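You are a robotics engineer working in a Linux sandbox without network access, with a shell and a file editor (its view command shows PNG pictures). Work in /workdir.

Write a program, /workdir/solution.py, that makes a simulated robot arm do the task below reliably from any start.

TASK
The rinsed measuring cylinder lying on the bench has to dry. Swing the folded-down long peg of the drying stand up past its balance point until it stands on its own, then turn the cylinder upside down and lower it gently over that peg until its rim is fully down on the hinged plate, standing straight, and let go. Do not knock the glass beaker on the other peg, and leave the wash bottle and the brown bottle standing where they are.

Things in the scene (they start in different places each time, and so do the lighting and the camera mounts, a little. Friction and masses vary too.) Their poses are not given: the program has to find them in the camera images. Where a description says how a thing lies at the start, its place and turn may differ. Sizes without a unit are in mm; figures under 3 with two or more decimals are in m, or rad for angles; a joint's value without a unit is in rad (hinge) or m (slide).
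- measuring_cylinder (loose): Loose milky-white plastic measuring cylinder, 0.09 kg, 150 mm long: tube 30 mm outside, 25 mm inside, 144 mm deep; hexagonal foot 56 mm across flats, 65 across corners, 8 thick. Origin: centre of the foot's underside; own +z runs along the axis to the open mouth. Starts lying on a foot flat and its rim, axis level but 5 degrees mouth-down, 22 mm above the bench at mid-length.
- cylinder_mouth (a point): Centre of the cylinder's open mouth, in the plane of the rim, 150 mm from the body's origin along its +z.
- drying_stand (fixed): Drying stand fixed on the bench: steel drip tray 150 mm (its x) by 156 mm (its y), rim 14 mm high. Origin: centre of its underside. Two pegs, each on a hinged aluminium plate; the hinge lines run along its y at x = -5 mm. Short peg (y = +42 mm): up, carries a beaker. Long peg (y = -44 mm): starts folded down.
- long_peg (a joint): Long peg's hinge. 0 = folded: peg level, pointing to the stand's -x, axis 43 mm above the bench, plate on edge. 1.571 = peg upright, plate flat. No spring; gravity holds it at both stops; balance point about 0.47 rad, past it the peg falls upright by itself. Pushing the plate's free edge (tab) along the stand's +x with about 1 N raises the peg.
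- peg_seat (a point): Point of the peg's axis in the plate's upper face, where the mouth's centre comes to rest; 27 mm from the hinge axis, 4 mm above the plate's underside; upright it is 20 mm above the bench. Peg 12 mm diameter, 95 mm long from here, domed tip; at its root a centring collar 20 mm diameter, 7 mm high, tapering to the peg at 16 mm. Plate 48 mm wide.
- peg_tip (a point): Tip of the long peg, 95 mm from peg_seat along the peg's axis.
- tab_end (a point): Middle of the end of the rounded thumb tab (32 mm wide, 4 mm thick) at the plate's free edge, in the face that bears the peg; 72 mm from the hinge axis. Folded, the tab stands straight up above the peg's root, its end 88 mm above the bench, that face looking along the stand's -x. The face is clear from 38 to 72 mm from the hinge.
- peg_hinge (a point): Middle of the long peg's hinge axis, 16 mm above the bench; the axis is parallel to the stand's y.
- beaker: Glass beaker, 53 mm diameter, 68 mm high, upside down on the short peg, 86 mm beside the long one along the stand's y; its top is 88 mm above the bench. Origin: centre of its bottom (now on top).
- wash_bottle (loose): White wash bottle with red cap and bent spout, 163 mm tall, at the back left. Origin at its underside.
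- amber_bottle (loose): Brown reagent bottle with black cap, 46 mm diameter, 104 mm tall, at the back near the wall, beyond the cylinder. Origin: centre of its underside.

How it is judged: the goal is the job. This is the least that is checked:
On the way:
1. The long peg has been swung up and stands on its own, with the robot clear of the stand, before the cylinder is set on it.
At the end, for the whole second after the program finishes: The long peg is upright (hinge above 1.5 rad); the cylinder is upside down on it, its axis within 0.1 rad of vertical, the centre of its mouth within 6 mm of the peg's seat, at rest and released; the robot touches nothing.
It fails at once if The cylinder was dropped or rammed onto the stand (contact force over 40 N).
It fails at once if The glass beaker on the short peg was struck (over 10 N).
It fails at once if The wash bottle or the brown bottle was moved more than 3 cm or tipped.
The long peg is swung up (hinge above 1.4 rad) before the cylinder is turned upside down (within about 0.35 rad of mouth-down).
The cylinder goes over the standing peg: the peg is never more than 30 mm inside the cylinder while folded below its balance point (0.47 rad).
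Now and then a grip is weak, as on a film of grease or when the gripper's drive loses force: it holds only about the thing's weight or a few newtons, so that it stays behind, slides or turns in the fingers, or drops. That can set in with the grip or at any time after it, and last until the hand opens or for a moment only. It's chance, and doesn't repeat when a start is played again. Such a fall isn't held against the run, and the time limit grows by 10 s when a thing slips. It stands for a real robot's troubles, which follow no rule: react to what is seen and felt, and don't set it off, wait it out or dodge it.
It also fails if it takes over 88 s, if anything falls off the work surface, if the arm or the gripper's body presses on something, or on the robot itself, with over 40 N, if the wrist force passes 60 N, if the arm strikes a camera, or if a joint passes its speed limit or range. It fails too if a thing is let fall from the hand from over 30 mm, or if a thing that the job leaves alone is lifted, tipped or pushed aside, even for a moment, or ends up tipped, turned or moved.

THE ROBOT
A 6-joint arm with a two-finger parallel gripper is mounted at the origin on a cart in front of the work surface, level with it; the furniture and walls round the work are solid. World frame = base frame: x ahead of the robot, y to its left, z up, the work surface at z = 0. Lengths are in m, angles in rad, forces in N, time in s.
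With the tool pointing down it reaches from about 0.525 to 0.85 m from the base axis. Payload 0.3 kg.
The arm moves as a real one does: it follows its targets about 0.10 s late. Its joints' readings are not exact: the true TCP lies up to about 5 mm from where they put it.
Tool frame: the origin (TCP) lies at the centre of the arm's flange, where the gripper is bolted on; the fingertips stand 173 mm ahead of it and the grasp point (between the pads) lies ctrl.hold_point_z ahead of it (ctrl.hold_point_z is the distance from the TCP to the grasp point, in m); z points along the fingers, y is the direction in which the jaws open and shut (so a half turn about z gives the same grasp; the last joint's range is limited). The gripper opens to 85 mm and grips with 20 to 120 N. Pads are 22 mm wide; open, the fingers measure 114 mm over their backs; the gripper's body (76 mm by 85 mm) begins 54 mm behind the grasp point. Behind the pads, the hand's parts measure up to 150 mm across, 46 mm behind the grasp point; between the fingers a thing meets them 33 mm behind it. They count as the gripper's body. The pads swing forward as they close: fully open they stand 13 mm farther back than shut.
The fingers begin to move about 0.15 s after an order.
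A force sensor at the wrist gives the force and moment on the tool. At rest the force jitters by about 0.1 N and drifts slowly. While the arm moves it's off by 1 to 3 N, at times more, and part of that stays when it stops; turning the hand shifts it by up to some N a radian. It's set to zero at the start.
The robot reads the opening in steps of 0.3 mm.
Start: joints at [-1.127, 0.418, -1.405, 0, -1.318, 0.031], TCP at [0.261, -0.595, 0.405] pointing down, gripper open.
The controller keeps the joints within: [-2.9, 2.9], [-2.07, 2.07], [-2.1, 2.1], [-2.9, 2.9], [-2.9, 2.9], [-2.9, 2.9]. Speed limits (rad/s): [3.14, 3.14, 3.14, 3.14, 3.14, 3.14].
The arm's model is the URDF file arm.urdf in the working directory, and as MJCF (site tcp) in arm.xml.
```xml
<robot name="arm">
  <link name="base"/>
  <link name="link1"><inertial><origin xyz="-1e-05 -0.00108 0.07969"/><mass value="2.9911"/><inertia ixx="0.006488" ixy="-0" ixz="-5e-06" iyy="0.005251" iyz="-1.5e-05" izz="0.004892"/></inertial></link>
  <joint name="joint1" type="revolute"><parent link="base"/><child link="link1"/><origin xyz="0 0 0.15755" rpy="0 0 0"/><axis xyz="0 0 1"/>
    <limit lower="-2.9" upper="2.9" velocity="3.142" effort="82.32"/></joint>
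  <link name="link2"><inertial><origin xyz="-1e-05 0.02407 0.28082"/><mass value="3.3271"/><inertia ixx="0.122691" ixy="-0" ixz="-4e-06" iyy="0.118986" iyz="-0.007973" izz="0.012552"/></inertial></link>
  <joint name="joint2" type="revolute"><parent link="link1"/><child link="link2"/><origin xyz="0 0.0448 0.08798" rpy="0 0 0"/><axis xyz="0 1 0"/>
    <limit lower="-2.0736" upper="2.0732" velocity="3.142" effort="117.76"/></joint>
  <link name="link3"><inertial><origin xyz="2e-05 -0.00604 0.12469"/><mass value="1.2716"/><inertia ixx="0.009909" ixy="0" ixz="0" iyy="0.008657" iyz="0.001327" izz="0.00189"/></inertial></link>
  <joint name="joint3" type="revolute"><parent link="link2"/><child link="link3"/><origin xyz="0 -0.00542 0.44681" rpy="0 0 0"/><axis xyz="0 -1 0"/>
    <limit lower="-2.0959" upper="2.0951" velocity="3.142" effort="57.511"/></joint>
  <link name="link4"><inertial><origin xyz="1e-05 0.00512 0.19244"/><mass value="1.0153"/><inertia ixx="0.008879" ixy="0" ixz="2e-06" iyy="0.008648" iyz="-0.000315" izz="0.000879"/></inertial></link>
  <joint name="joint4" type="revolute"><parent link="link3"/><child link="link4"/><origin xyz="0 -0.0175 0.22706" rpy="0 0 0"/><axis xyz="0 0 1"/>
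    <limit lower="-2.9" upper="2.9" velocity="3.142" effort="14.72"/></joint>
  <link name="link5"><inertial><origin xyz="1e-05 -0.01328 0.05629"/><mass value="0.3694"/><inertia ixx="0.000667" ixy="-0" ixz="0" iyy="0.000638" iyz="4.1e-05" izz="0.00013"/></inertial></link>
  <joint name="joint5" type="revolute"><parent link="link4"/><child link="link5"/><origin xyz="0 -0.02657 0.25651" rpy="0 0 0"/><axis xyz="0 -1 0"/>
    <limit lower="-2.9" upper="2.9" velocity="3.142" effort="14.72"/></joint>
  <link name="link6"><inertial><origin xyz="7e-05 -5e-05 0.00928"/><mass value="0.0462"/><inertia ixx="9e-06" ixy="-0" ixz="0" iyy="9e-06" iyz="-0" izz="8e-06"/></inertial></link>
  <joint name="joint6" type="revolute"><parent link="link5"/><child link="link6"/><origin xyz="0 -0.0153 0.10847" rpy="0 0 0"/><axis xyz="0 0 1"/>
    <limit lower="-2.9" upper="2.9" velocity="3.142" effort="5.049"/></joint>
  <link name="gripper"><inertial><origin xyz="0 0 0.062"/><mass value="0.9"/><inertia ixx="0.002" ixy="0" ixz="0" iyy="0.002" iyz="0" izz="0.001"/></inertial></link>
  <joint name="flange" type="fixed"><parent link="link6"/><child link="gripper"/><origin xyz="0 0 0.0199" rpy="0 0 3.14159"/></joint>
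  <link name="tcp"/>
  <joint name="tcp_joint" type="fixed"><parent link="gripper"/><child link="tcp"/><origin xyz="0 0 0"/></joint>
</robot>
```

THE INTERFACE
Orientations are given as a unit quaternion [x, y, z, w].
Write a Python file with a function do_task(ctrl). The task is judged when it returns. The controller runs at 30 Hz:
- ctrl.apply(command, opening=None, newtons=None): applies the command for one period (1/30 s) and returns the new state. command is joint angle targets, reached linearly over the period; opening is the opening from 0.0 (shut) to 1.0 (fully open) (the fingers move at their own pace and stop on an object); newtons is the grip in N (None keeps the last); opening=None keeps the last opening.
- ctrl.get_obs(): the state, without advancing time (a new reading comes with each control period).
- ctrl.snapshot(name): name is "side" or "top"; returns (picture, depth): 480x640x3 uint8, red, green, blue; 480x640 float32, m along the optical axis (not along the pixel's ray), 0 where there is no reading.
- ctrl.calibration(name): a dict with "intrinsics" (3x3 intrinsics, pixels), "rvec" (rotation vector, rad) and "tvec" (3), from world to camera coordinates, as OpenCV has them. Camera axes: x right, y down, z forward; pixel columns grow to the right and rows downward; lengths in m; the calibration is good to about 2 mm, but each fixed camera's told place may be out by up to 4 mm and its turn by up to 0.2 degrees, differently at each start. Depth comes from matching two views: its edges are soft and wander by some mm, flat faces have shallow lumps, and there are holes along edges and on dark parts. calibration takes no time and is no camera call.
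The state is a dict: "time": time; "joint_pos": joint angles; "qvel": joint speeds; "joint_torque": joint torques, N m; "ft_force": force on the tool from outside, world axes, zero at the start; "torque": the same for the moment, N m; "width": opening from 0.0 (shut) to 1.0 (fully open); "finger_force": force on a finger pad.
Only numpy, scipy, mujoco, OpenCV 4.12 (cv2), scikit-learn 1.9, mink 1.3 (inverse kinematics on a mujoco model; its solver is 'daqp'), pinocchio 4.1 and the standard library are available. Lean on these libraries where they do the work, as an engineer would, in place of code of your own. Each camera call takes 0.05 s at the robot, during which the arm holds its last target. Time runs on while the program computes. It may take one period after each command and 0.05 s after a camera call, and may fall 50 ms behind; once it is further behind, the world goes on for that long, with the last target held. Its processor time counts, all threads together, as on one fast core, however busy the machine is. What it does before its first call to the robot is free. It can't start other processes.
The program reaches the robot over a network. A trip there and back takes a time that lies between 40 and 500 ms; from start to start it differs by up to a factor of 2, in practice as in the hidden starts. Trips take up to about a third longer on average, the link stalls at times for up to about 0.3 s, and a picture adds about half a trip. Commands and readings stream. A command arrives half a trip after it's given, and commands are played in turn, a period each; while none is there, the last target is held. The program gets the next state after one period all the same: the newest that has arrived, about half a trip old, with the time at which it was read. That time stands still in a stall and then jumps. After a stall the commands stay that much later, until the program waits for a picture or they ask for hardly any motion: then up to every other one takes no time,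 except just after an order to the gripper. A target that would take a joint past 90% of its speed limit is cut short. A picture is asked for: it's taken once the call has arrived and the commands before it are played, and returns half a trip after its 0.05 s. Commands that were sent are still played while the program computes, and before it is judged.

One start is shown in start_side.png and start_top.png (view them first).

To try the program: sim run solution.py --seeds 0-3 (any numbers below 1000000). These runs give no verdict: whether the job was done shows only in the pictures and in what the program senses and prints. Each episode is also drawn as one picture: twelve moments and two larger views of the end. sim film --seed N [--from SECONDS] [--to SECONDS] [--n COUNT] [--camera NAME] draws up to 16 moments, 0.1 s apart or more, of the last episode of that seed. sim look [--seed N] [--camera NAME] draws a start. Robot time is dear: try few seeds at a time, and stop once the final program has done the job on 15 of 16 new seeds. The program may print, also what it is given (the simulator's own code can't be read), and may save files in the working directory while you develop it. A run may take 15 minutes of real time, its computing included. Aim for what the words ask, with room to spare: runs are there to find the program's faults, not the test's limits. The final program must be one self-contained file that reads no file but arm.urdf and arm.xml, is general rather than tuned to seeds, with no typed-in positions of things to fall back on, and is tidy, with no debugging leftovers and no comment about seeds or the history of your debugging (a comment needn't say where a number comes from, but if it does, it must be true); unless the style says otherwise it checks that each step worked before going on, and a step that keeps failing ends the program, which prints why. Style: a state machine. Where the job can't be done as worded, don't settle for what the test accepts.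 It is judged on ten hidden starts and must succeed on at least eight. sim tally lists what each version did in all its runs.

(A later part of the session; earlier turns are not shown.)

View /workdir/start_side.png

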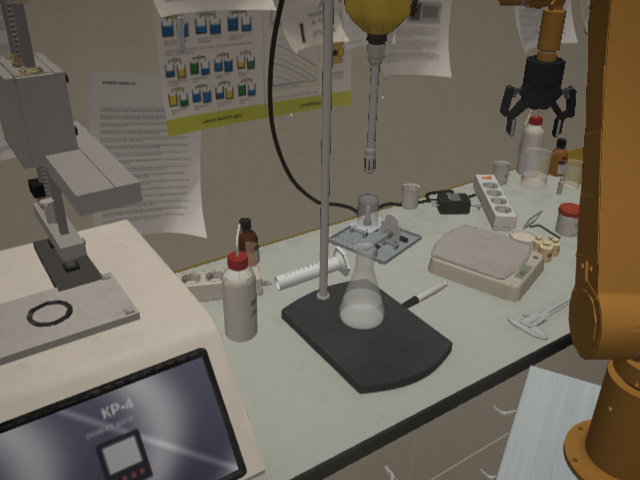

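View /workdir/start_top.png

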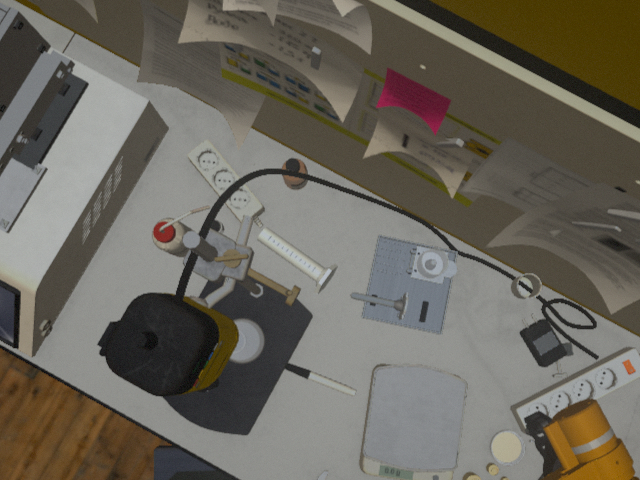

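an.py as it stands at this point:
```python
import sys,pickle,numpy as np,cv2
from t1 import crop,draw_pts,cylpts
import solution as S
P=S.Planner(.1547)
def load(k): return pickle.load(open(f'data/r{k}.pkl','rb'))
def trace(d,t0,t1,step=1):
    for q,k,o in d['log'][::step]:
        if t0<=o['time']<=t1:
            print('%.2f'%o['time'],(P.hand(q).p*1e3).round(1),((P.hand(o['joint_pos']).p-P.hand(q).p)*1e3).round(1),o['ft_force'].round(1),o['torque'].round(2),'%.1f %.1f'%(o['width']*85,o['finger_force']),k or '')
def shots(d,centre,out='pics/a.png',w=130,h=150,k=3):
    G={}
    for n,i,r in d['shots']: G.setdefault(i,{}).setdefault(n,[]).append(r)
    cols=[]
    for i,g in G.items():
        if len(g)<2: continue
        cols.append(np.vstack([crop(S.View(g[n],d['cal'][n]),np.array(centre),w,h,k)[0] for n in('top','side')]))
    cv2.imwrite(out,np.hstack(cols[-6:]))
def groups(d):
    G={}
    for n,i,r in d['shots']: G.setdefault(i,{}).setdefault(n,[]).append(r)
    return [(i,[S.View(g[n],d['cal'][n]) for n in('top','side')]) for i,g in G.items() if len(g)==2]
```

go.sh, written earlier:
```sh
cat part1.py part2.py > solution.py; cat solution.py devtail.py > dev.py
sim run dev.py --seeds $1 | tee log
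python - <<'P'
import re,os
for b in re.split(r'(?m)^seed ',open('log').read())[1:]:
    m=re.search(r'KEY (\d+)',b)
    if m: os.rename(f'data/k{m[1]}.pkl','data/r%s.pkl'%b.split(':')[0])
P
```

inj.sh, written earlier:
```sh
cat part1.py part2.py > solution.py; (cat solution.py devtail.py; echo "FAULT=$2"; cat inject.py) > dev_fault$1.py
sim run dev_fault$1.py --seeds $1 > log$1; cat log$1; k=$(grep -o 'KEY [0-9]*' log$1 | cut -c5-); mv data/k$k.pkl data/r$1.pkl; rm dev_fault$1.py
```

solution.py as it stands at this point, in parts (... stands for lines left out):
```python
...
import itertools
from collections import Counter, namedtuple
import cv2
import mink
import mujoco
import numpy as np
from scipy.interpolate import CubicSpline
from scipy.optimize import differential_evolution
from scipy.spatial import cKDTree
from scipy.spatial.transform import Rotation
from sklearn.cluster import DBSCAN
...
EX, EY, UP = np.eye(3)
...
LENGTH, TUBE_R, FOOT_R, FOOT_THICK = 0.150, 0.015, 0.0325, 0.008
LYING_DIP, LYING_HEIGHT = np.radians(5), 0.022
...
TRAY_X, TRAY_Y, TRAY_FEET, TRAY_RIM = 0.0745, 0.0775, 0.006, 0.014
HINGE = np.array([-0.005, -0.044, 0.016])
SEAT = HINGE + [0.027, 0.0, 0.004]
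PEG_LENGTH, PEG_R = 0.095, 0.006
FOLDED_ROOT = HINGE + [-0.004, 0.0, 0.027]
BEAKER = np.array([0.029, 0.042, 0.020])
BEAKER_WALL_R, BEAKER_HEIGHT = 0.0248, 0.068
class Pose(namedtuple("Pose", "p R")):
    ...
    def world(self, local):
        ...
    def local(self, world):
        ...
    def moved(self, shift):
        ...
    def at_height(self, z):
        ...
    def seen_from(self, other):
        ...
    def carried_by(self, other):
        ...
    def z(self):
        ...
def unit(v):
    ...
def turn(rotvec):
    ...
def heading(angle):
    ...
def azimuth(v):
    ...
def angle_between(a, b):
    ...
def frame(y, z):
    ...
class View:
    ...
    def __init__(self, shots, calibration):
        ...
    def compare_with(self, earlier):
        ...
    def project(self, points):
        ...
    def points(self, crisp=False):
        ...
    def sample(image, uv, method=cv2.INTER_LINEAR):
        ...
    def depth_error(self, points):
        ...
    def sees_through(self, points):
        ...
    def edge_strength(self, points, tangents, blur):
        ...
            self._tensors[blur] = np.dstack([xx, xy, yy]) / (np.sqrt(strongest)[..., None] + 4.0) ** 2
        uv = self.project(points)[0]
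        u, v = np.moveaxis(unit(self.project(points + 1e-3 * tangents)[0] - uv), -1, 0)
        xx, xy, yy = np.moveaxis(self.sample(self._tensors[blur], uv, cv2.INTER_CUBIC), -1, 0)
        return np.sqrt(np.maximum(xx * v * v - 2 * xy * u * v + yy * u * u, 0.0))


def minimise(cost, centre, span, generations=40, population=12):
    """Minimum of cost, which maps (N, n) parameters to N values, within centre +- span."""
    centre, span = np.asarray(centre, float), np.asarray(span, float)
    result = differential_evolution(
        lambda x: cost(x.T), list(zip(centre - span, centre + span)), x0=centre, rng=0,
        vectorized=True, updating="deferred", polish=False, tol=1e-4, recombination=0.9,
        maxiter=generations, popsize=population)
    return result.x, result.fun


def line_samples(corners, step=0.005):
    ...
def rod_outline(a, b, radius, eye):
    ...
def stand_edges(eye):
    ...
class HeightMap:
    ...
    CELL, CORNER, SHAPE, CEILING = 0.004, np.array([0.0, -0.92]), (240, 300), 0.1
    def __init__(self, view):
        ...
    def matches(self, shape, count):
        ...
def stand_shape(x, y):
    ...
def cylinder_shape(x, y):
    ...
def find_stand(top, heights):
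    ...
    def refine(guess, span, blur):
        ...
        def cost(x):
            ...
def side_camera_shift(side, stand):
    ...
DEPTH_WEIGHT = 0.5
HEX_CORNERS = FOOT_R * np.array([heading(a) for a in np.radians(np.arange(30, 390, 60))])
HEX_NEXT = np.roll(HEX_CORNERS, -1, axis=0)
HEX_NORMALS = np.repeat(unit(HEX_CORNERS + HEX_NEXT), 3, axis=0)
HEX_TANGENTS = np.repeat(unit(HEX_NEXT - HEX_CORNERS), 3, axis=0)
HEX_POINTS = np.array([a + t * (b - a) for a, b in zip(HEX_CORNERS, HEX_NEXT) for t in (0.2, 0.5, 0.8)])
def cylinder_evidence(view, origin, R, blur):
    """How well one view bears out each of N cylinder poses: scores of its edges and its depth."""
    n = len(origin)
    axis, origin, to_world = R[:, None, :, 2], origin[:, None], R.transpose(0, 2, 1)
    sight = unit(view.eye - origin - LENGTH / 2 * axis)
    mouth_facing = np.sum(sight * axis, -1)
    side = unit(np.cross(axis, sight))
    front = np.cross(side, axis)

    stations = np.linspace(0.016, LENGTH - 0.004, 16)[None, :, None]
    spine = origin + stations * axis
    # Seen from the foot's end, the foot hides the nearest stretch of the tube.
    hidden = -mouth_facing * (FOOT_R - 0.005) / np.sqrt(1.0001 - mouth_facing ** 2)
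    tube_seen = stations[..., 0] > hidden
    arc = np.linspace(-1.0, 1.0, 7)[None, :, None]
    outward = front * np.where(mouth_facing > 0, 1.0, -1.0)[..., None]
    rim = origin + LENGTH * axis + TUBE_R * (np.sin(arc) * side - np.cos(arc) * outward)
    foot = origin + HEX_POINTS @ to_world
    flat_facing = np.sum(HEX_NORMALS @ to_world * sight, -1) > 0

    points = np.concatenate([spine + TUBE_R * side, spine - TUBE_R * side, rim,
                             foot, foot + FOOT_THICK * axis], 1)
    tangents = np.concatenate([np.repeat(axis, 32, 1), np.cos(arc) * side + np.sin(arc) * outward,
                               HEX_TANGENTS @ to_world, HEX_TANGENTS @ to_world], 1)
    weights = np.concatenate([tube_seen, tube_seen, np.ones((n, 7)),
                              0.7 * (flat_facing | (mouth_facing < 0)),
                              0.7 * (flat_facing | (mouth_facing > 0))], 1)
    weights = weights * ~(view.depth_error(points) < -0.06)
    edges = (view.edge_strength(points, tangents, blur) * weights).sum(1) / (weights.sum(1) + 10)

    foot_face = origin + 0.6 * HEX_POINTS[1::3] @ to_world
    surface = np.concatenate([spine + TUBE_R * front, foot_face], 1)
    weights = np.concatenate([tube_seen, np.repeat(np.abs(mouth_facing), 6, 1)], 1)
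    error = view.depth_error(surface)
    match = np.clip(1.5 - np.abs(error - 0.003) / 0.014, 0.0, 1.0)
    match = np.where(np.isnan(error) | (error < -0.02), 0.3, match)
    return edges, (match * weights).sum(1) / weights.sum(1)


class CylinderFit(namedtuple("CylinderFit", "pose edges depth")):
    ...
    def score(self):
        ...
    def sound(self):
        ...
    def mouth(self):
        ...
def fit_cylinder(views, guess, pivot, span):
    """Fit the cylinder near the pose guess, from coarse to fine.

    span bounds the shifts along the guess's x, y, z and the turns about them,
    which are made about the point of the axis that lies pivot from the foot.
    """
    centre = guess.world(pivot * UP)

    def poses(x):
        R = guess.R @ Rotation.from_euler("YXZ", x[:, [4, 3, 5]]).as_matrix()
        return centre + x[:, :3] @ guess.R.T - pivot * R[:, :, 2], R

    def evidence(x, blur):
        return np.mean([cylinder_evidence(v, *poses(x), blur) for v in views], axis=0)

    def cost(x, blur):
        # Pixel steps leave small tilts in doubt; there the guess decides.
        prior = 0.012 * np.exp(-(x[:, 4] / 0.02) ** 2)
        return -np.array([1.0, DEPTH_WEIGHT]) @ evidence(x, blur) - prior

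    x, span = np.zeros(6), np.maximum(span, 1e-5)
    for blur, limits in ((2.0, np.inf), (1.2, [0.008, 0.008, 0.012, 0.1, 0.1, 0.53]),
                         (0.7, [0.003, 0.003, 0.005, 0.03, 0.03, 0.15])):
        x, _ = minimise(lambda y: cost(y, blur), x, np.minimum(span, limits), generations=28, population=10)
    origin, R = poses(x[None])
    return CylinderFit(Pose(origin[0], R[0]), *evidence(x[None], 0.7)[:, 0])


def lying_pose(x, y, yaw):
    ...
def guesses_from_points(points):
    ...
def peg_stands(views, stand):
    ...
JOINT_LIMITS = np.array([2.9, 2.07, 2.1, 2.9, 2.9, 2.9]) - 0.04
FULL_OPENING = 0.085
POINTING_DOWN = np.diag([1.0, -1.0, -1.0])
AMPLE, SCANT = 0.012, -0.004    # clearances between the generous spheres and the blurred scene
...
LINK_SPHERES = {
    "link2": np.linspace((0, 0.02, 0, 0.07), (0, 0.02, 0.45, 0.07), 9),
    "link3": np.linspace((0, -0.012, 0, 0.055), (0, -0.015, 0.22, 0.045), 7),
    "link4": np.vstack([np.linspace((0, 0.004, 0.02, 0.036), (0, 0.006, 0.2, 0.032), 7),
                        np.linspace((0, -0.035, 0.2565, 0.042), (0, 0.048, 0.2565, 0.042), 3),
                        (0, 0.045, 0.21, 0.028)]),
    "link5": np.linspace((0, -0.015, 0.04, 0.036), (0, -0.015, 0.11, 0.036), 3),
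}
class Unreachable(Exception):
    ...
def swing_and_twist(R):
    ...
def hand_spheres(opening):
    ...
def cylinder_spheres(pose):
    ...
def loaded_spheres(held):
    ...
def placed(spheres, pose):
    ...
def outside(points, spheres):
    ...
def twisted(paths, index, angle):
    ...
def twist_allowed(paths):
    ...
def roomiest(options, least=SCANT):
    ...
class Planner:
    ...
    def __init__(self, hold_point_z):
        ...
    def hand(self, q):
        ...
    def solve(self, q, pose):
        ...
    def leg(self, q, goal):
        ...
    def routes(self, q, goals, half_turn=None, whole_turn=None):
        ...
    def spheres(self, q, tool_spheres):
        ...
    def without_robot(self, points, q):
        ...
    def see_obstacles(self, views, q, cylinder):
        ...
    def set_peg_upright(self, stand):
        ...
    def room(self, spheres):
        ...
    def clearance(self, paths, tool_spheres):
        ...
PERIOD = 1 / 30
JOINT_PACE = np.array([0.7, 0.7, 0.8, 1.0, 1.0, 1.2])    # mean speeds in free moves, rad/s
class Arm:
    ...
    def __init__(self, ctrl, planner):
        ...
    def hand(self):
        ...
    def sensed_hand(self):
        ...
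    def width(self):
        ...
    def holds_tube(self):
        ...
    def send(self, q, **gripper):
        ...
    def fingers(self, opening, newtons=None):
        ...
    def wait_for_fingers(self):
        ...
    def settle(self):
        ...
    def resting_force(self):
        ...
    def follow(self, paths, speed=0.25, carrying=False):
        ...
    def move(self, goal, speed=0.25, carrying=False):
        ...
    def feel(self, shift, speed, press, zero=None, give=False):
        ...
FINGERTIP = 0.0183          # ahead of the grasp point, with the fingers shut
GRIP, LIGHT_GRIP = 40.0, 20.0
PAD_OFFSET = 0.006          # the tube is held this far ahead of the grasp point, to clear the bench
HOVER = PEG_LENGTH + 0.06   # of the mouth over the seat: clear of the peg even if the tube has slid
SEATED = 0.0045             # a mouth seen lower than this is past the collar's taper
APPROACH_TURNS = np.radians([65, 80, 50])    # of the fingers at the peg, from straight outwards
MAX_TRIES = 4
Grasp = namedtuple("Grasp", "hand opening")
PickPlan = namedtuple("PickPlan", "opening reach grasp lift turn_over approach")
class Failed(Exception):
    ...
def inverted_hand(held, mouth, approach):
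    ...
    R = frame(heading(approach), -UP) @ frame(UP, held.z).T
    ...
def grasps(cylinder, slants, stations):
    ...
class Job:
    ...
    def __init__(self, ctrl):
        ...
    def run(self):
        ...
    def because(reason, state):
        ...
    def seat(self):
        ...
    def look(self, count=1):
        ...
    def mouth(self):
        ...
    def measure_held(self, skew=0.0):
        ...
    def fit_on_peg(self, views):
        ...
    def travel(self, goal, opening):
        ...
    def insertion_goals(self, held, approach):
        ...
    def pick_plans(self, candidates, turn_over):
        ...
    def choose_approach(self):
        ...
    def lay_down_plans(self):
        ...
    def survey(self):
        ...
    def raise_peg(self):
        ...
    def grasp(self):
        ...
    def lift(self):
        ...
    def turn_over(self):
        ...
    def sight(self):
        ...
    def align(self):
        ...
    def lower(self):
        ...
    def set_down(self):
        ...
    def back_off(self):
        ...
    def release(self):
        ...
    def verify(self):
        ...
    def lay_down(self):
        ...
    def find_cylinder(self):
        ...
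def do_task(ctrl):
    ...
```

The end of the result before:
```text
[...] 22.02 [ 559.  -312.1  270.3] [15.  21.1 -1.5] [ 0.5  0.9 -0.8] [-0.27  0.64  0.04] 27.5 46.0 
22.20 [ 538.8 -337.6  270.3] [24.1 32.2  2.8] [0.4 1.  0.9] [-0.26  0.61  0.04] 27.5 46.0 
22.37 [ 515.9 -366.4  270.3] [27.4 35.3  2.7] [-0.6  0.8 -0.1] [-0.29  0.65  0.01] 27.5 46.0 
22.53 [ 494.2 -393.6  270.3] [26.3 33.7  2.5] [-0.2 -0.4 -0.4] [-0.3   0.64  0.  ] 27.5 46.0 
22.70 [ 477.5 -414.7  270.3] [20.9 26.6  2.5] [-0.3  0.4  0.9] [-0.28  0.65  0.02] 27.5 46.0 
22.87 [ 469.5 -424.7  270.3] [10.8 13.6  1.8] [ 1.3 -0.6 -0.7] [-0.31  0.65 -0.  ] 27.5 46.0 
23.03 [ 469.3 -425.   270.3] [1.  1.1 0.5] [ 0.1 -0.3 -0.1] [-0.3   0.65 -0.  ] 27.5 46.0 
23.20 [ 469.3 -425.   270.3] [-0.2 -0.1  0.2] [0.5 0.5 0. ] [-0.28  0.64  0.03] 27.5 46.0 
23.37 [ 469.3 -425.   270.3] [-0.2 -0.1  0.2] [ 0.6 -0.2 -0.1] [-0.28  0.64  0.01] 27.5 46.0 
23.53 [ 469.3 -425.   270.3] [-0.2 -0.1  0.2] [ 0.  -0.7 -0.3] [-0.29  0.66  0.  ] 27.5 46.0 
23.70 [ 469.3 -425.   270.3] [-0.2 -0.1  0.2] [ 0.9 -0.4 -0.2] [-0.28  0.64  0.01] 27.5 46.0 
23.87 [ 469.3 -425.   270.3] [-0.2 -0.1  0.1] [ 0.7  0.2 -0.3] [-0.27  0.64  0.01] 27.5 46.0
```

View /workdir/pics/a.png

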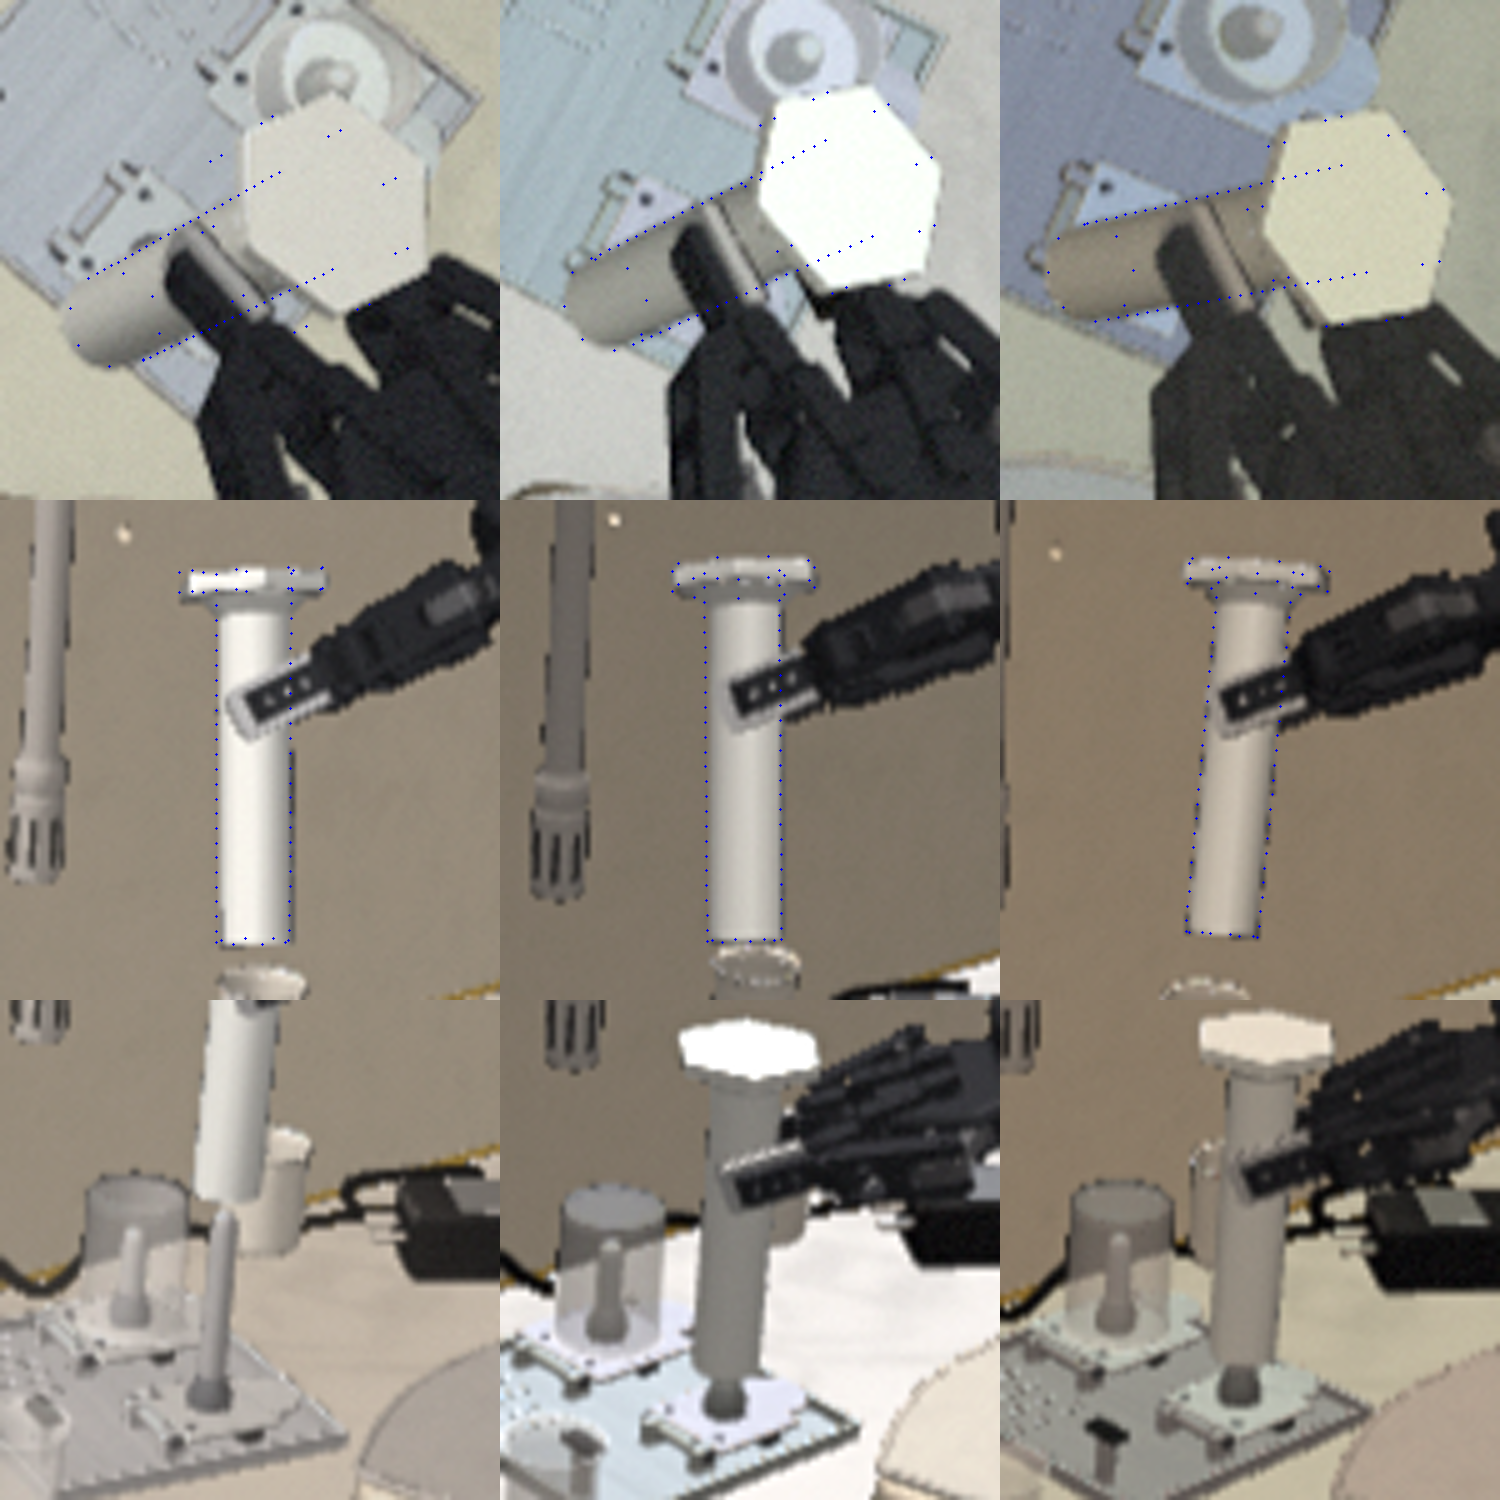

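```bash
cd /workdir; cat > t16.py <<'E'
from an import *
import os
np.set_printoptions(suppress=True,linewidth=200)
def prep(k):
    d=load(k);G=groups(d);top,side=G[0][1];st,_=S.find_stand(top,S.HeightMap(top));sh,_=S.side_camera_shift(side,st);side.eye=side.eye+sh
    out=[]
    for i,V in G[1:]:
        V[1].eye=side.eye;V[0].compare_with(top);V[1].compare_with(side);out.append((P.hand(d['log'][i-1][2]['joint_pos']),V))
    return st,out
def fit(h,V,skew,sk0=0):
    sg=-np.sign(h.R[2,0]) if h.z[2]>-.8 else np.sign(h.R[:,0]@[.6,.8,0]);ax=np.array([sg*.907,sk0,.42]);g=S.Pose(np.array([0,0,.005])-.056*ax,S.frame(S.EY,ax)).carried_by(h)
    return S.fit_cylinder(V,g,.056,[.018,.018,.03,skew,.1,.53])
E=[]
for k in (1,2,5,9,7,8,11,12,13,14,15,16,17,18):
    st,o=prep(k)
    sights=[n for n,(h,V) in enumerate(o) if h.z[2]>-.8 and abs(h.R[2,1])>.3];n=sights[-1]
    a=fit(*o[n-1],.07);b=fit(*o[n],.07);sa,sb=a.pose.seen_from(o[n-1][0]).z[1],b.pose.seen_from(o[n][0]).z[1]
    h=o[-2][0];c=fit(*o[-2],0,sb)
    e=S.fit_cylinder(o[-1][1],S.Pose(st.world(S.SEAT)+.15*S.UP,S.frame(S.EY,-S.UP)),.15,[.007,.007,.015,0,0,.53])
    truth=(h.R.T@((e.pose.p-c.pose.p)*[1,1,0]/.15-S.UP))[1]
    print(k,'lift %.3f sight %.3f truth %.3f'%(sa,sb,truth),np.round(a[1:],2),np.round(b[1:],2),'held z',((c.mouth-st.world(S.SEAT))*1e3).round(1)[2],'final',((st.local(e.mouth)-S.SEAT)*1e3).round(1))
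    if k!=11:E.append((sa-truth,sb-truth,(sa+sb)/2-truth,-truth,np.median([0,sa,sb])-truth))
print(np.sqrt(np.mean(np.square(E),0)),np.abs(E).max(0))
E
python - <<'E'
def rep(a,b):
    global s
    assert s.count(a)==1,a
    s=s.replace(a,b)
s=open('part1.py').read()
rep("np.clip(1.5 - np.abs(error - 0.003) / 0.014, 0.0, 1.0)","np.clip(2.2 - np.abs(error - 0.005) / 0.011, 0.0, 1.0)")
rep('''def minimise(cost, centre, span, generations=40, population=12):
    """Minimum of cost, which maps (N, n) parameters to N values, within centre +- span."""
''','''def minimise(cost, centre, span, generations, population=12, limit=np.inf):
    """Minimum of cost, which maps (N, n) parameters to N values, within centre +- span and +- limit."""
''')
rep("""    result = differential_evolution(
        lambda x: cost(x.T), list(zip(centre - span, centre + span)), x0=centre, rng=0,""","""    low, high = np.maximum(centre - span, -limit), np.minimum(centre + span, limit)
    margin = 1e-6 * (high - low)
    result = differential_evolution(
        lambda x: cost(x.T), list(zip(low, high)), x0=np.clip(centre, low + margin, high - margin), rng=0,""")
rep("""    for blur, limits in ((2.0, np.inf), (1.2, [0.008, 0.008, 0.012, 0.1, 0.1, 0.53]),
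                         (0.7, [0.003, 0.003, 0.005, 0.03, 0.03, 0.15])):
        x, _ = minimise(lambda y: cost(y, blur), x, np.minimum(span, limits), generations=28, population=10)
""","""    limit = span * [1.3, 1.3, 1, 1, 1, 2]
    for blur, step in ((2.0, span), (1.2, [0.008, 0.008, 0.012, 0.1, 0.1, 0.53]),
                       (0.7, [0.003, 0.003, 0.005, 0.03, 0.03, 0.15])):
        x, _ = minimise(lambda y: cost(y, blur), x, step, generations=28, population=10, limit=limit)
""")
rep("np.exp(-(x[:, 3:5] / 0.02) ** 2).sum(1)","np.exp(-(x[:, 4] / 0.02) ** 2) - 2.0 * np.minimum(x[:, 3] ** 2, 0.01)")
rep("# Pixel steps leave small tilts in doubt; there the guess decides.","# Pixel steps leave small tilts in doubt; there the guess has a say.")
open('part1.py','w').write(s)
E
OMP_NUM_THREADS=1 python t16.py > before.txt & sleep 5; cat part1.py part2.py > solution.py; OMP_NUM_THREADS=1 python t16.py; wait; cat before.txt
```

```text
1 lift 0.054 sight 0.056 truth 0.058 [0.42 0.77] [0.51 0.92] held z 0.4 final [ 3.1  2.8 -0.9]
2 lift 0.012 sight -0.003 truth 0.006 [0.46 0.77] [0.41 0.95] held z -0.4 final [ 3.   1.4 -1.1]
5 lift -0.010 sight 0.008 truth 0.007 [0.43 0.77] [0.51 0.88] held z 0.3 final [0.4 1.7 0.7]
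9 lift -0.005 sight 0.009 truth -0.003 [0.47 0.81] [0.47 0.86] held z 0.1 final [1.3 1.8 0.1]
7 lift -0.048 sight 0.007 truth 0.018 [0.36 0.82] [0.49 0.96] held z 0.3 final [2.7 0.8 0.8]
8 lift -0.029 sight -0.025 truth -0.013 [0.46 0.78] [0.51 0.95] held z -0.0 final [0.7 1.3 0.2]
11 lift 0.003 sight -0.048 truth -0.134 [0.39 0.74] [0.43 0.91] held z 23.5 final [-8.3 -4.3  9.4]
12 lift -0.011 sight -0.028 truth -0.046 [0.42 0.76] [0.51 0.95] held z 0.4 final [-0.1  1.7 -1.1]
13 lift -0.031 sight 0.011 truth 0.001 [0.4  0.74] [0.48 0.94] held z 0.3 final [0.2 1.1 0.7]
14 lift 0.030 sight 0.007 truth 0.023 [0.39 0.83] [0.5 0.9] held z 1.6 final [ 0.8  0.4 -0.3]
15 lift -0.002 sight -0.030 truth -0.032 [0.42 0.7 ] [0.49 0.95] held z -0.8 final [ 0.5  2.2 -1.8]
16 lift -0.034 sight 0.017 truth 0.006 [0.46 0.78] [0.48 0.94] held z 0.9 final [0.2 0.3 1.1]
17 lift 0.001 sight 0.058 truth 0.051 [0.42 0.8 ] [0.47 0.98] held z -1.1 final [ 1.1  0.8 -0.1]
18 lift -0.038 sight 0.003 truth -0.014 [0.42 0.71] [0.48 0.93] held z 1.2 final [-0.4  2.3  0.3]
[0.03136047 0.01110646 0.01636553 0.02838594 0.02087889] [0.0652452  0.01728138 0.0377299  0.05845648 0.0499238 ]
1 lift 0.032 sight 0.057 truth 0.057 [0.4  0.75] [0.51 0.89] held z -0.8 final [ 3.1  2.8 -0.9]
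2 lift 0.011 sight -0.002 truth 0.006 [0.46 0.72] [0.41 0.91] held z -0.4 final [ 3.   1.5 -1.2]
5 lift -0.010 sight 0.006 truth 0.007 [0.43 0.75] [0.51 0.82] held z 1.8 final [0.4 1.6 0.2]
9 lift -0.006 sight -0.004 truth -0.003 [0.47 0.77] [0.47 0.79] held z 1.4 final [1.4 1.3 1.5]
7 lift -0.056 sight 0.008 truth 0.017 [0.36 0.77] [0.49 0.92] held z 0.2 final [2.7 0.7 1.4]
8 lift -0.000 sight -0.012 truth -0.010 [0.45 0.75] [0.51 0.9 ] held z 1.1 final [ 0.8  0.6 -0. ]
11 lift 0.001 sight -0.053 truth -0.125 [0.37 0.73] [0.43 0.89] held z 23.4 final [-9.4 -5.4 10.1]
12 lift -0.035 sight -0.022 truth -0.041 [0.42 0.77] [0.51 0.89] held z 0.8 final [-0.6  1.  -0.7]
13 lift -0.006 sight 0.001 truth 0.006 [0.4  0.71] [0.49 0.87] held z 1.3 final [0.3 1.1 0.7]
14 lift 0.008 sight 0.008 truth 0.020 [0.38 0.79] [0.5  0.81] held z -1.6 final [ 1.   0.7 -1. ]
15 lift -0.002 sight -0.034 truth -0.031 [0.42 0.66] [0.49 0.9 ] held z -1.1 final [ 0.3  2.2 -1.8]
16 lift -0.039 sight 0.006 truth 0.003 [0.45 0.77] [0.49 0.87] held z 1.3 final [-0.3  0.1  1.6]
17 lift 0.001 sight 0.066 truth 0.049 [0.41 0.78] [0.46 0.94] held z -1.3 final [ 1.   0.8 -0.1]
18 lift -0.008 sight -0.000 truth -0.015 [0.43 0.71] [0.48 0.88] held z 1.1 final [-0.3  2.3  0.8]
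[0.0300187  0.00961924 0.01577712 0.02698646 0.01972123] [0.07305431 0.01889127 0.04127875 0.0567386  0.0484712 ]
```

```bash
cd /workdir && wc -l part1.py part2.py && cat part1.py
```

```bash
cd /workdir && sed -n 1,420p part2.py
```

```bash
cd /workdir && sed -n '421,$p' part2.py; cat go.sh inj.sh devtail.py; sim tally
```

```text
  421 part1.py
  729 part2.py
 1150 total
"""Raise the drying stand's long peg and set the measuring cylinder upside down on it.

A state machine (class Job) on three helpers: model fits to the two cameras' pictures,
a planner that checks arm paths against the depth points of the scene, and the arm itself.
Lengths are in m, angles in rad, forces in N.
"""
import itertools
from collections import Counter, namedtuple

import cv2
import mink
import mujoco
import numpy as np
from scipy.interpolate import CubicSpline
from scipy.optimize import differential_evolution
from scipy.spatial import cKDTree
from scipy.spatial.transform import Rotation
from sklearn.cluster import DBSCAN

cv2.setNumThreads(1)

EX, EY, UP = np.eye(3)

# The cylinder.
LENGTH, TUBE_R, FOOT_R, FOOT_THICK = 0.150, 0.015, 0.0325, 0.008
LYING_DIP, LYING_HEIGHT = np.radians(5), 0.022

# The stand, in its own frame.
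TRAY_X, TRAY_Y, TRAY_FEET, TRAY_RIM = 0.0745, 0.0775, 0.006, 0.014
HINGE = np.array([-0.005, -0.044, 0.016])
SEAT = HINGE + [0.027, 0.0, 0.004]
PEG_LENGTH, PEG_R = 0.095, 0.006
FOLDED_ROOT = HINGE + [-0.004, 0.0, 0.027]
BEAKER = np.array([0.028, 0.042, 0.020])
BEAKER_WALL_R, BEAKER_HEIGHT = 0.0248, 0.068


class Pose(namedtuple("Pose", "p R")):
    """A frame: origin p and rotation matrix R."""

    def world(self, local):
        return np.asarray(local) @ self.R.T + self.p

    def local(self, world):
        return (np.asarray(world) - self.p) @ self.R

    def moved(self, shift):
        return Pose(self.p + shift, self.R)

    def at_height(self, z):
        return self.moved((z - self.p[2]) * UP)

    def seen_from(self, other):
        return Pose(other.local(self.p), other.R.T @ self.R)

    def carried_by(self, other):
        return Pose(other.world(self.p), other.R @ self.R)

    @property
    def z(self):
        return self.R[:, 2]


def unit(v):
    return v / np.maximum(np.linalg.norm(v, axis=-1, keepdims=True), 1e-9)


def turn(rotvec):
    return Rotation.from_rotvec(rotvec).as_matrix()


def heading(angle):
    return np.array([np.cos(angle), np.sin(angle), 0.0])


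def azimuth(v):
    return np.arctan2(v[1], v[0])


def angle_between(a, b):
    return np.arccos(np.clip(unit(a) @ unit(b), -1.0, 1.0))


def frame(y, z):
    """Rotation matrix with the given z axis and its y axis as near to y as can be."""
    z = unit(z)
    x = unit(np.cross(y, z))
    return np.column_stack([x, np.cross(z, x), z])


# ---------------------------------------------------------------- vision

class View:
    """The mean of some pictures from one camera."""

    def __init__(self, shots, calibration):
        self.K = calibration["intrinsics"]
        self.R = turn(calibration["rvec"])
        self.eye = -self.R.T @ calibration["tvec"]
        self.colour = np.mean([s[0] for s in shots], axis=0, dtype=np.float32)
        depths = np.array([s[1] for s in shots])
        self.depth = (depths.sum(0) / np.maximum((depths > 0).sum(0), 1)).astype(np.float32)
        self.change = np.zeros(self.depth.shape, np.float32)
        self._tensors = {}

    def compare_with(self, earlier):
        """Mark what differs from an earlier view, which outlines things of faint contrast."""
        difference = np.linalg.norm(cv2.GaussianBlur(self.colour - earlier.colour, (0, 0), 0.5), axis=2)
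        self.change = np.clip((difference - 4.0) / 8.0, 0.0, 1.0)

    def project(self, points):
        """Pixel coordinates and depths of world points."""
        c = (points - self.eye) @ self.R.T
        return c[..., :2] / c[..., 2:] * self.K[0, 0] + self.K[:2, 2], c[..., 2]

    def points(self, crisp=False):
        """World points of the depth picture, with the bench at z = 0.

        crisp leaves out the smears at steps in depth and the halos round much nearer things.
        """
        keep = self.depth > 0
        if crisp:
            filled = np.where(keep, self.depth, 9).astype(np.float32)
            small, large = np.ones((3, 3), np.uint8), np.ones((17, 17), np.uint8)
            keep &= cv2.dilate(self.depth, small) - cv2.erode(filled, small) < 0.04
            keep &= self.depth - cv2.erode(filled, large) < 0.09
        v, u = np.nonzero(keep)
        rays = np.column_stack([(u - self.K[0, 2]) / self.K[0, 0],
                                (v - self.K[1, 2]) / self.K[1, 1], np.ones(len(u))])
        points = rays * self.depth[v, u, None] @ self.R + self.eye
        return points - np.median(points[np.abs(points[:, 2]) < 0.015, 2]) * UP

    @staticmethod
    def sample(image, uv, method=cv2.INTER_LINEAR):
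        return cv2.remap(image, uv.astype(np.float32), None, method)

    def depth_error(self, points):
        """Measured minus expected depth at points (N, M, 3); NaN where there is no reading."""
        uv, z = self.project(points)
        seen = self.sample(self.depth, uv, cv2.INTER_NEAREST)
        return np.where(seen > 0, seen - z, np.nan)

    def sees_through(self, points):
        """Which of the points (N, 3) lie in space that this view shows to be empty."""
        uv, z = self.project(points)
        u, v = np.rint(uv).astype(int).T
        nearest = np.pad(cv2.erode(self.depth, np.ones((3, 3), np.uint8)), 1)
        return nearest[np.clip(v + 1, 0, len(nearest) - 1), np.clip(u + 1, 0, nearest.shape[1] - 1)] > z + 0.015

    def edge_strength(self, points, tangents, blur):
        """Contrast, from 0 to 1, across model edges sampled at points (N, M, 3)."""
        if blur not in self._tensors:
            soft = cv2.GaussianBlur(np.dstack([self.colour, 60 * self.change]), (0, 0), blur)
            gx, gy = (cv2.Sobel(soft, -1, *d, scale=max(blur, 1.0) / 8) for d in ((1, 0), (0, 1)))
            mean = np.full((1, 4), 1 / 3)
            xx, xy, yy = (cv2.transform(a * b, mean) for a, b in ((gx, gx), (gx, gy), (gy, gy)))
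            reach = 2 * round(2 * blur + 0.5) + 1
            strongest = cv2.dilate(xx + yy, np.ones((reach, reach), np.uint8))
            self._tensors[blur] = np.dstack([xx, xy, yy]) / (np.sqrt(strongest)[..., None] + 4.0) ** 2
        uv = self.project(points)[0]
        u, v = np.moveaxis(unit(self.project(points + 1e-3 * tangents)[0] - uv), -1, 0)
        xx, xy, yy = np.moveaxis(self.sample(self._tensors[blur], uv, cv2.INTER_CUBIC), -1, 0)
        return np.sqrt(np.maximum(xx * v * v - 2 * xy * u * v + yy * u * u, 0.0))


def minimise(cost, centre, span, generations, population=12, limit=np.inf):
    """Minimum of cost, which maps (N, n) parameters to N values, within centre +- span and +- limit."""
    centre, span = np.asarray(centre, float), np.asarray(span, float)
    low, high = np.maximum(centre - span, -limit), np.minimum(centre + span, limit)
    margin = 1e-6 * (high - low)
    result = differential_evolution(
        lambda x: cost(x.T), list(zip(low, high)), x0=np.clip(centre, low + margin, high - margin), rng=0,
        vectorized=True, updating="deferred", polish=False, tol=1e-4, recombination=0.9,
        maxiter=generations, popsize=population)
    return result.x, result.fun


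def line_samples(corners, step=0.005):
    """Points and tangents along a polyline."""
    points, tangents = [], []
    for a, b in zip(np.array(corners[:-1]), np.array(corners[1:])):
        n = max(2, round(np.linalg.norm(b - a) / step))
        points.append(a + (np.arange(n)[:, None] + 0.5) / n * (b - a))
        tangents.append(np.tile(unit(b - a), (n, 1)))
    return np.vstack(points), np.vstack(tangents)


def rod_outline(a, b, radius, eye):
    """The two lines that bound a round rod from a to b, seen from eye."""
    side = radius * unit(np.cross(b - a, a - eye))
    return [line_samples([a + s, b + s], 0.003) for s in (side, -side)]


def stand_edges(eye):
    """Points and tangents of the edges of the stand with its peg folded, seen from eye."""
    lines = []
    for out, along in ((TRAY_X * EX, TRAY_Y * EY), (TRAY_Y * EY, TRAY_X * EX)):
        for middle in (out, -out):
            facing = (eye - middle) @ middle > 0
            middle = middle + (TRAY_FEET if facing else TRAY_RIM) * UP
            lines.append(line_samples([middle - along, middle + along], 0.008))
    lines += rod_outline(FOLDED_ROOT - 0.02 * EX, FOLDED_ROOT - 0.09 * EX, PEG_R, eye)
    if unit(eye)[2] > 0.8:
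        rubber_stop = [(0.0286, -0.0637), (0.0396, -0.0637), (0.0396, -0.0257), (0.0286, -0.0257)]
        short_plate = [(-0.002, 0.070), (-0.002, 0.012), (0.057, 0.012), (0.057, 0.026)]
        lines.append(line_samples([(*c, 0.016) for c in rubber_stop + rubber_stop[:1]], 0.002))
        lines.append(line_samples([(*c, 0.020) for c in short_plate], 0.004))
    else:
        lines += rod_outline(BEAKER + 0.02 * UP, BEAKER + BEAKER_HEIGHT * UP, BEAKER_WALL_R, eye)
        rubber_stop = [(0.0396, -0.030, 0.016), (0.0396, -0.0637, 0.016), (0.0396, -0.0637, 0.010),
                       (0.0286, -0.0637, 0.010), (0.0286, -0.045, 0.010)]
        lines.append(line_samples(rubber_stop, 0.002))
        for y in (-0.024, 0.024):
            lines.append(line_samples([HINGE + [-0.002, y, 0.01], HINGE + [-0.002, y, 0.05]], 0.003))
    return [np.vstack(part) for part in zip(*lines)]


class HeightMap:
    """Heights of the low things within the arm's reach, on a grid."""
    CELL, CORNER, SHAPE, CEILING = 0.004, np.array([0.0, -0.92]), (240, 300), 0.1

    def __init__(self, view):
        points = view.points()
        index = np.rint((points[:, :2] - self.CORNER) / self.CELL).astype(int)
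        keep = ((index >= 0) & (index < self.SHAPE)).all(1) & (points[:, 2] < 0.16)
        cell = np.ravel_multi_index(index[keep].T, self.SHAPE)
        count = np.bincount(cell, minlength=np.prod(self.SHAPE))
        total = np.bincount(cell, points[keep, 2], len(count))
        self.z = np.clip(total / np.maximum(count, 1), 0, self.CEILING)
        self.z = self.z.reshape(self.SHAPE).astype(np.float32)

    def matches(self, shape, count):
        """The best separate places (x, y, yaw) for shape(x, y), which gives heights and weights."""
        half = 32
        gx, gy = np.mgrid[-half:half + 1, -half:half + 1] * self.CELL
        yaws = np.radians(np.arange(0, 360, 10))
        errors = []
        for c, s in zip(np.cos(yaws), np.sin(yaws)):
            height, weight = (a.astype(np.float32) for a in shape(c * gx + s * gy, c * gy - s * gx))
            errors.append(cv2.matchTemplate(self.z, height, cv2.TM_SQDIFF, mask=weight)
                          / np.sum(weight ** 2))
        errors = np.array(errors)
        places = []
        for _ in range(count):
            k, i, j = np.unravel_index(errors.argmin(), errors.shape)
            places.append([*(self.CORNER + (np.array([i, j]) + half) * self.CELL), yaws[k]])
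            errors[np.arange(k - 4, k + 5) % len(yaws),
                   max(i - 12, 0):i + 13, max(j - 12, 0):j + 13] = np.inf
        return places


def stand_shape(x, y):
    height = np.where((abs(x) < TRAY_X) & (abs(y) < TRAY_Y), 0.007, 0.0)
    height[(abs(y - HINGE[1]) < 0.008) & (x > -0.1) & (x < 0)] = 0.040
    height[(abs(y - HINGE[1]) < 0.024) & (abs(x + 0.007) < 0.007)] = 0.055
    height[np.hypot(x - BEAKER[0], y - BEAKER[1]) < 0.028] = 0.085
    return height, ((abs(x + 0.01) < 0.1) & (abs(y) < 0.085)) * np.where(height > 0.02, 2.0, 1.0)


def cylinder_shape(x, y):
    height = np.where((abs(x) < LENGTH / 2) & (abs(y) < TUBE_R), 0.033 - x * LYING_DIP, 0.0)
    height[(abs(x + 0.07) < 0.007) & (abs(y) < 0.028)] = 0.045
    return height, ((abs(x) < 0.095) & (abs(y) < 0.04)) * np.where(height > 0, 1.5, 1.0)


def find_stand(top, heights):
    """The stand's frame and the quality of the fit."""
    def refine(guess, span, blur):
        eye = Pose(np.array([*guess[:2], 0.0]), turn(guess[2] * UP)).local(top.eye)
        points, tangents = stand_edges(eye)

        def cost(x):
            spin = turn(x[:, 2:] * UP).transpose(0, 2, 1)
            origin = (x * [1, 1, 0])[:, None]
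            return -top.edge_strength(points @ spin + origin, tangents @ spin, blur).mean(1)
        return minimise(cost, guess, span, generations=25)

    rough = min((refine(g, [0.016, 0.016, 0.2], 1.5) for g in heights.matches(stand_shape, 2)),
                key=lambda fit: fit[1])[0]
    x, cost = refine(rough, [0.003, 0.003, 0.03], 0.7)
    return Pose(np.array([*x[:2], 0.0]), turn(x[2] * UP)), -cost


def side_camera_shift(side, stand):
    """The shift of the side camera that makes it see the stand where the top camera does."""
    points, tangents = stand_edges(stand.local(side.eye))
    points, tangents = stand.world(points), tangents @ stand.R.T
    x = np.zeros(2)
    for span, blur in ((0.022, 1.2), (0.003, 0.7)):
        x, cost = minimise(
            lambda s: -side.edge_strength(points - (s @ side.R[:2])[:, None], tangents, blur).mean(1),
            x, [span, span], generations=20, population=40)
    return x @ side.R[:2], -cost


DEPTH_WEIGHT = 0.5
HEX_CORNERS = FOOT_R * np.array([heading(a) for a in np.radians(np.arange(30, 390, 60))])
HEX_NEXT = np.roll(HEX_CORNERS, -1, axis=0)
HEX_NORMALS = np.repeat(unit(HEX_CORNERS + HEX_NEXT), 3, axis=0)
HEX_TANGENTS = np.repeat(unit(HEX_NEXT - HEX_CORNERS), 3, axis=0)
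HEX_POINTS = np.array([a + t * (b - a) for a, b in zip(HEX_CORNERS, HEX_NEXT) for t in (0.2, 0.5, 0.8)])


def cylinder_evidence(view, origin, R, blur):
    """How well one view bears out each of N cylinder poses: scores of its edges and its depth."""
    n = len(origin)
    axis, origin, to_world = R[:, None, :, 2], origin[:, None], R.transpose(0, 2, 1)
    sight = unit(view.eye - origin - LENGTH / 2 * axis)
    mouth_facing = np.sum(sight * axis, -1)
    side = unit(np.cross(axis, sight))
    front = np.cross(side, axis)

    stations = np.linspace(0.016, LENGTH - 0.004, 16)[None, :, None]
    spine = origin + stations * axis
    # Seen from the foot's end, the foot hides the nearest stretch of the tube.
    hidden = -mouth_facing * (FOOT_R - 0.005) / np.sqrt(1.0001 - mouth_facing ** 2)
    tube_seen = stations[..., 0] > hidden
    arc = np.linspace(-1.0, 1.0, 7)[None, :, None]
    outward = front * np.where(mouth_facing > 0, 1.0, -1.0)[..., None]
    rim = origin + LENGTH * axis + TUBE_R * (np.sin(arc) * side - np.cos(arc) * outward)
    foot = origin + HEX_POINTS @ to_world
    flat_facing = np.sum(HEX_NORMALS @ to_world * sight, -1) > 0

    points = np.concatenate([spine + TUBE_R * side, spine - TUBE_R * side, rim,
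                             foot, foot + FOOT_THICK * axis], 1)
    tangents = np.concatenate([np.repeat(axis, 32, 1), np.cos(arc) * side + np.sin(arc) * outward,
                               HEX_TANGENTS @ to_world, HEX_TANGENTS @ to_world], 1)
    weights = np.concatenate([tube_seen, tube_seen, np.ones((n, 7)),
                              0.7 * (flat_facing | (mouth_facing < 0)),
                              0.7 * (flat_facing | (mouth_facing > 0))], 1)
    weights = weights * ~(view.depth_error(points) < -0.06)
    edges = (view.edge_strength(points, tangents, blur) * weights).sum(1) / (weights.sum(1) + 10)

    foot_face = origin + 0.6 * HEX_POINTS[1::3] @ to_world
    surface = np.concatenate([spine + TUBE_R * front, foot_face], 1)
    weights = np.concatenate([tube_seen, np.repeat(np.abs(mouth_facing), 6, 1)], 1)
    error = view.depth_error(surface)
    match = np.clip(2.2 - np.abs(error - 0.005) / 0.011, 0.0, 1.0)
    match = np.where(np.isnan(error) | (error < -0.02), 0.3, match)
    weights = weights * np.where(error < -0.06, 0.3, 1.0)
    return edges, (match * weights).sum(1) / weights.sum(1)


class CylinderFit(namedtuple("CylinderFit", "pose edges depth")):
    """A pose of the cylinder (origin at the foot, z to the mouth) and the evidence for it."""

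    @property
    def score(self):
        return self.edges + DEPTH_WEIGHT * self.depth

    @property
    def sound(self):
        return self.edges > 0.33 and self.depth > 0.52

    @property
    def mouth(self):
        return self.pose.world(LENGTH * UP)


def fit_cylinder(views, guess, pivot, span):
    """Fit the cylinder near the pose guess, from coarse to fine.

    span bounds the shifts along the guess's x, y, z and the turns about them,
    which are made about the point of the axis that lies pivot from the foot.
    """
    centre = guess.world(pivot * UP)

    def poses(x):
        R = guess.R @ Rotation.from_euler("YXZ", x[:, [4, 3, 5]]).as_matrix()
        return centre + x[:, :3] @ guess.R.T - pivot * R[:, :, 2], R

    def evidence(x, blur):
        return np.mean([cylinder_evidence(v, *poses(x), blur) for v in views], axis=0)

    def cost(x, blur):
        # Pixel steps leave small tilts in doubt; there the guess has a say.
        prior = 0.012 * np.exp(-(x[:, 4] / 0.02) ** 2) - 2.0 * np.minimum(x[:, 3] ** 2, 0.01)
        return -np.array([1.0, DEPTH_WEIGHT]) @ evidence(x, blur) - prior

    x, span = np.zeros(6), np.maximum(span, 1e-5)
    limit = span * [1.3, 1.3, 1, 1, 1, 2]
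    for blur, step in ((2.0, span), (1.2, [0.008, 0.008, 0.012, 0.1, 0.1, 0.53]),
                       (0.7, [0.003, 0.003, 0.005, 0.03, 0.03, 0.15])):
        x, _ = minimise(lambda y: cost(y, blur), x, step, generations=28, population=10, limit=limit)
    origin, R = poses(x[None])
    return CylinderFit(Pose(origin[0], R[0]), *evidence(x[None], 0.7)[:, 0])


def lying_pose(x, y, yaw):
    axis = np.cos(LYING_DIP) * heading(yaw) - np.sin(LYING_DIP) * UP
    return Pose(np.array([x, y, LYING_HEIGHT]) - LENGTH / 2 * axis, frame(heading(yaw + np.pi / 2), axis))


def guesses_from_points(points):
    """Poses that the cylinder may have, if it is the largest cluster of these points seen from above."""
    labels = DBSCAN(eps=0.008, min_samples=6).fit_predict(points) if len(points) else np.array([-1])
    if labels.max() < 0:
        return []
    cluster = points[labels == np.bincount(labels[labels >= 0]).argmax()]
    centre = cluster.mean(0)
    axis = np.linalg.svd(cluster - centre, full_matrices=False)[2][0]
    along = (cluster - centre) @ axis
    guesses = []
    if abs(axis[2]) < 0.9:
        middle = centre + (along.min() + along.max()) / 2 * axis - 0.008 * UP
        guesses += [Pose(middle - LENGTH / 2 * a, frame(np.cross(UP, a), a)) for a in (axis, -axis)]
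    top = cluster[cluster[:, 2] > cluster[:, 2].max() - 0.03].mean(0)
    if top[2] > 0.1:
        middle = np.array([top[0], top[1], LENGTH / 2])
        guesses += [Pose(middle - LENGTH / 2 * a, frame(EY, a)) for a in (UP, -UP)]
    return guesses


def peg_stands(views, stand):
    """Whether the views show the long peg's outline upright rather than folded."""
    margin = 0.0
    for view, (sign, root, direction) in itertools.product(views, ((1, SEAT, UP), (-1, FOLDED_ROOT, -EX))):
        ends = stand.world([root + 0.02 * direction, root + 0.09 * direction])
        points, tangents = (np.vstack(a) for a in zip(*rod_outline(*ends, PEG_R, view.eye)))
        margin += sign * view.edge_strength(points[None], tangents[None], 0.7).mean() / len(views)
    return margin > 0.05
```

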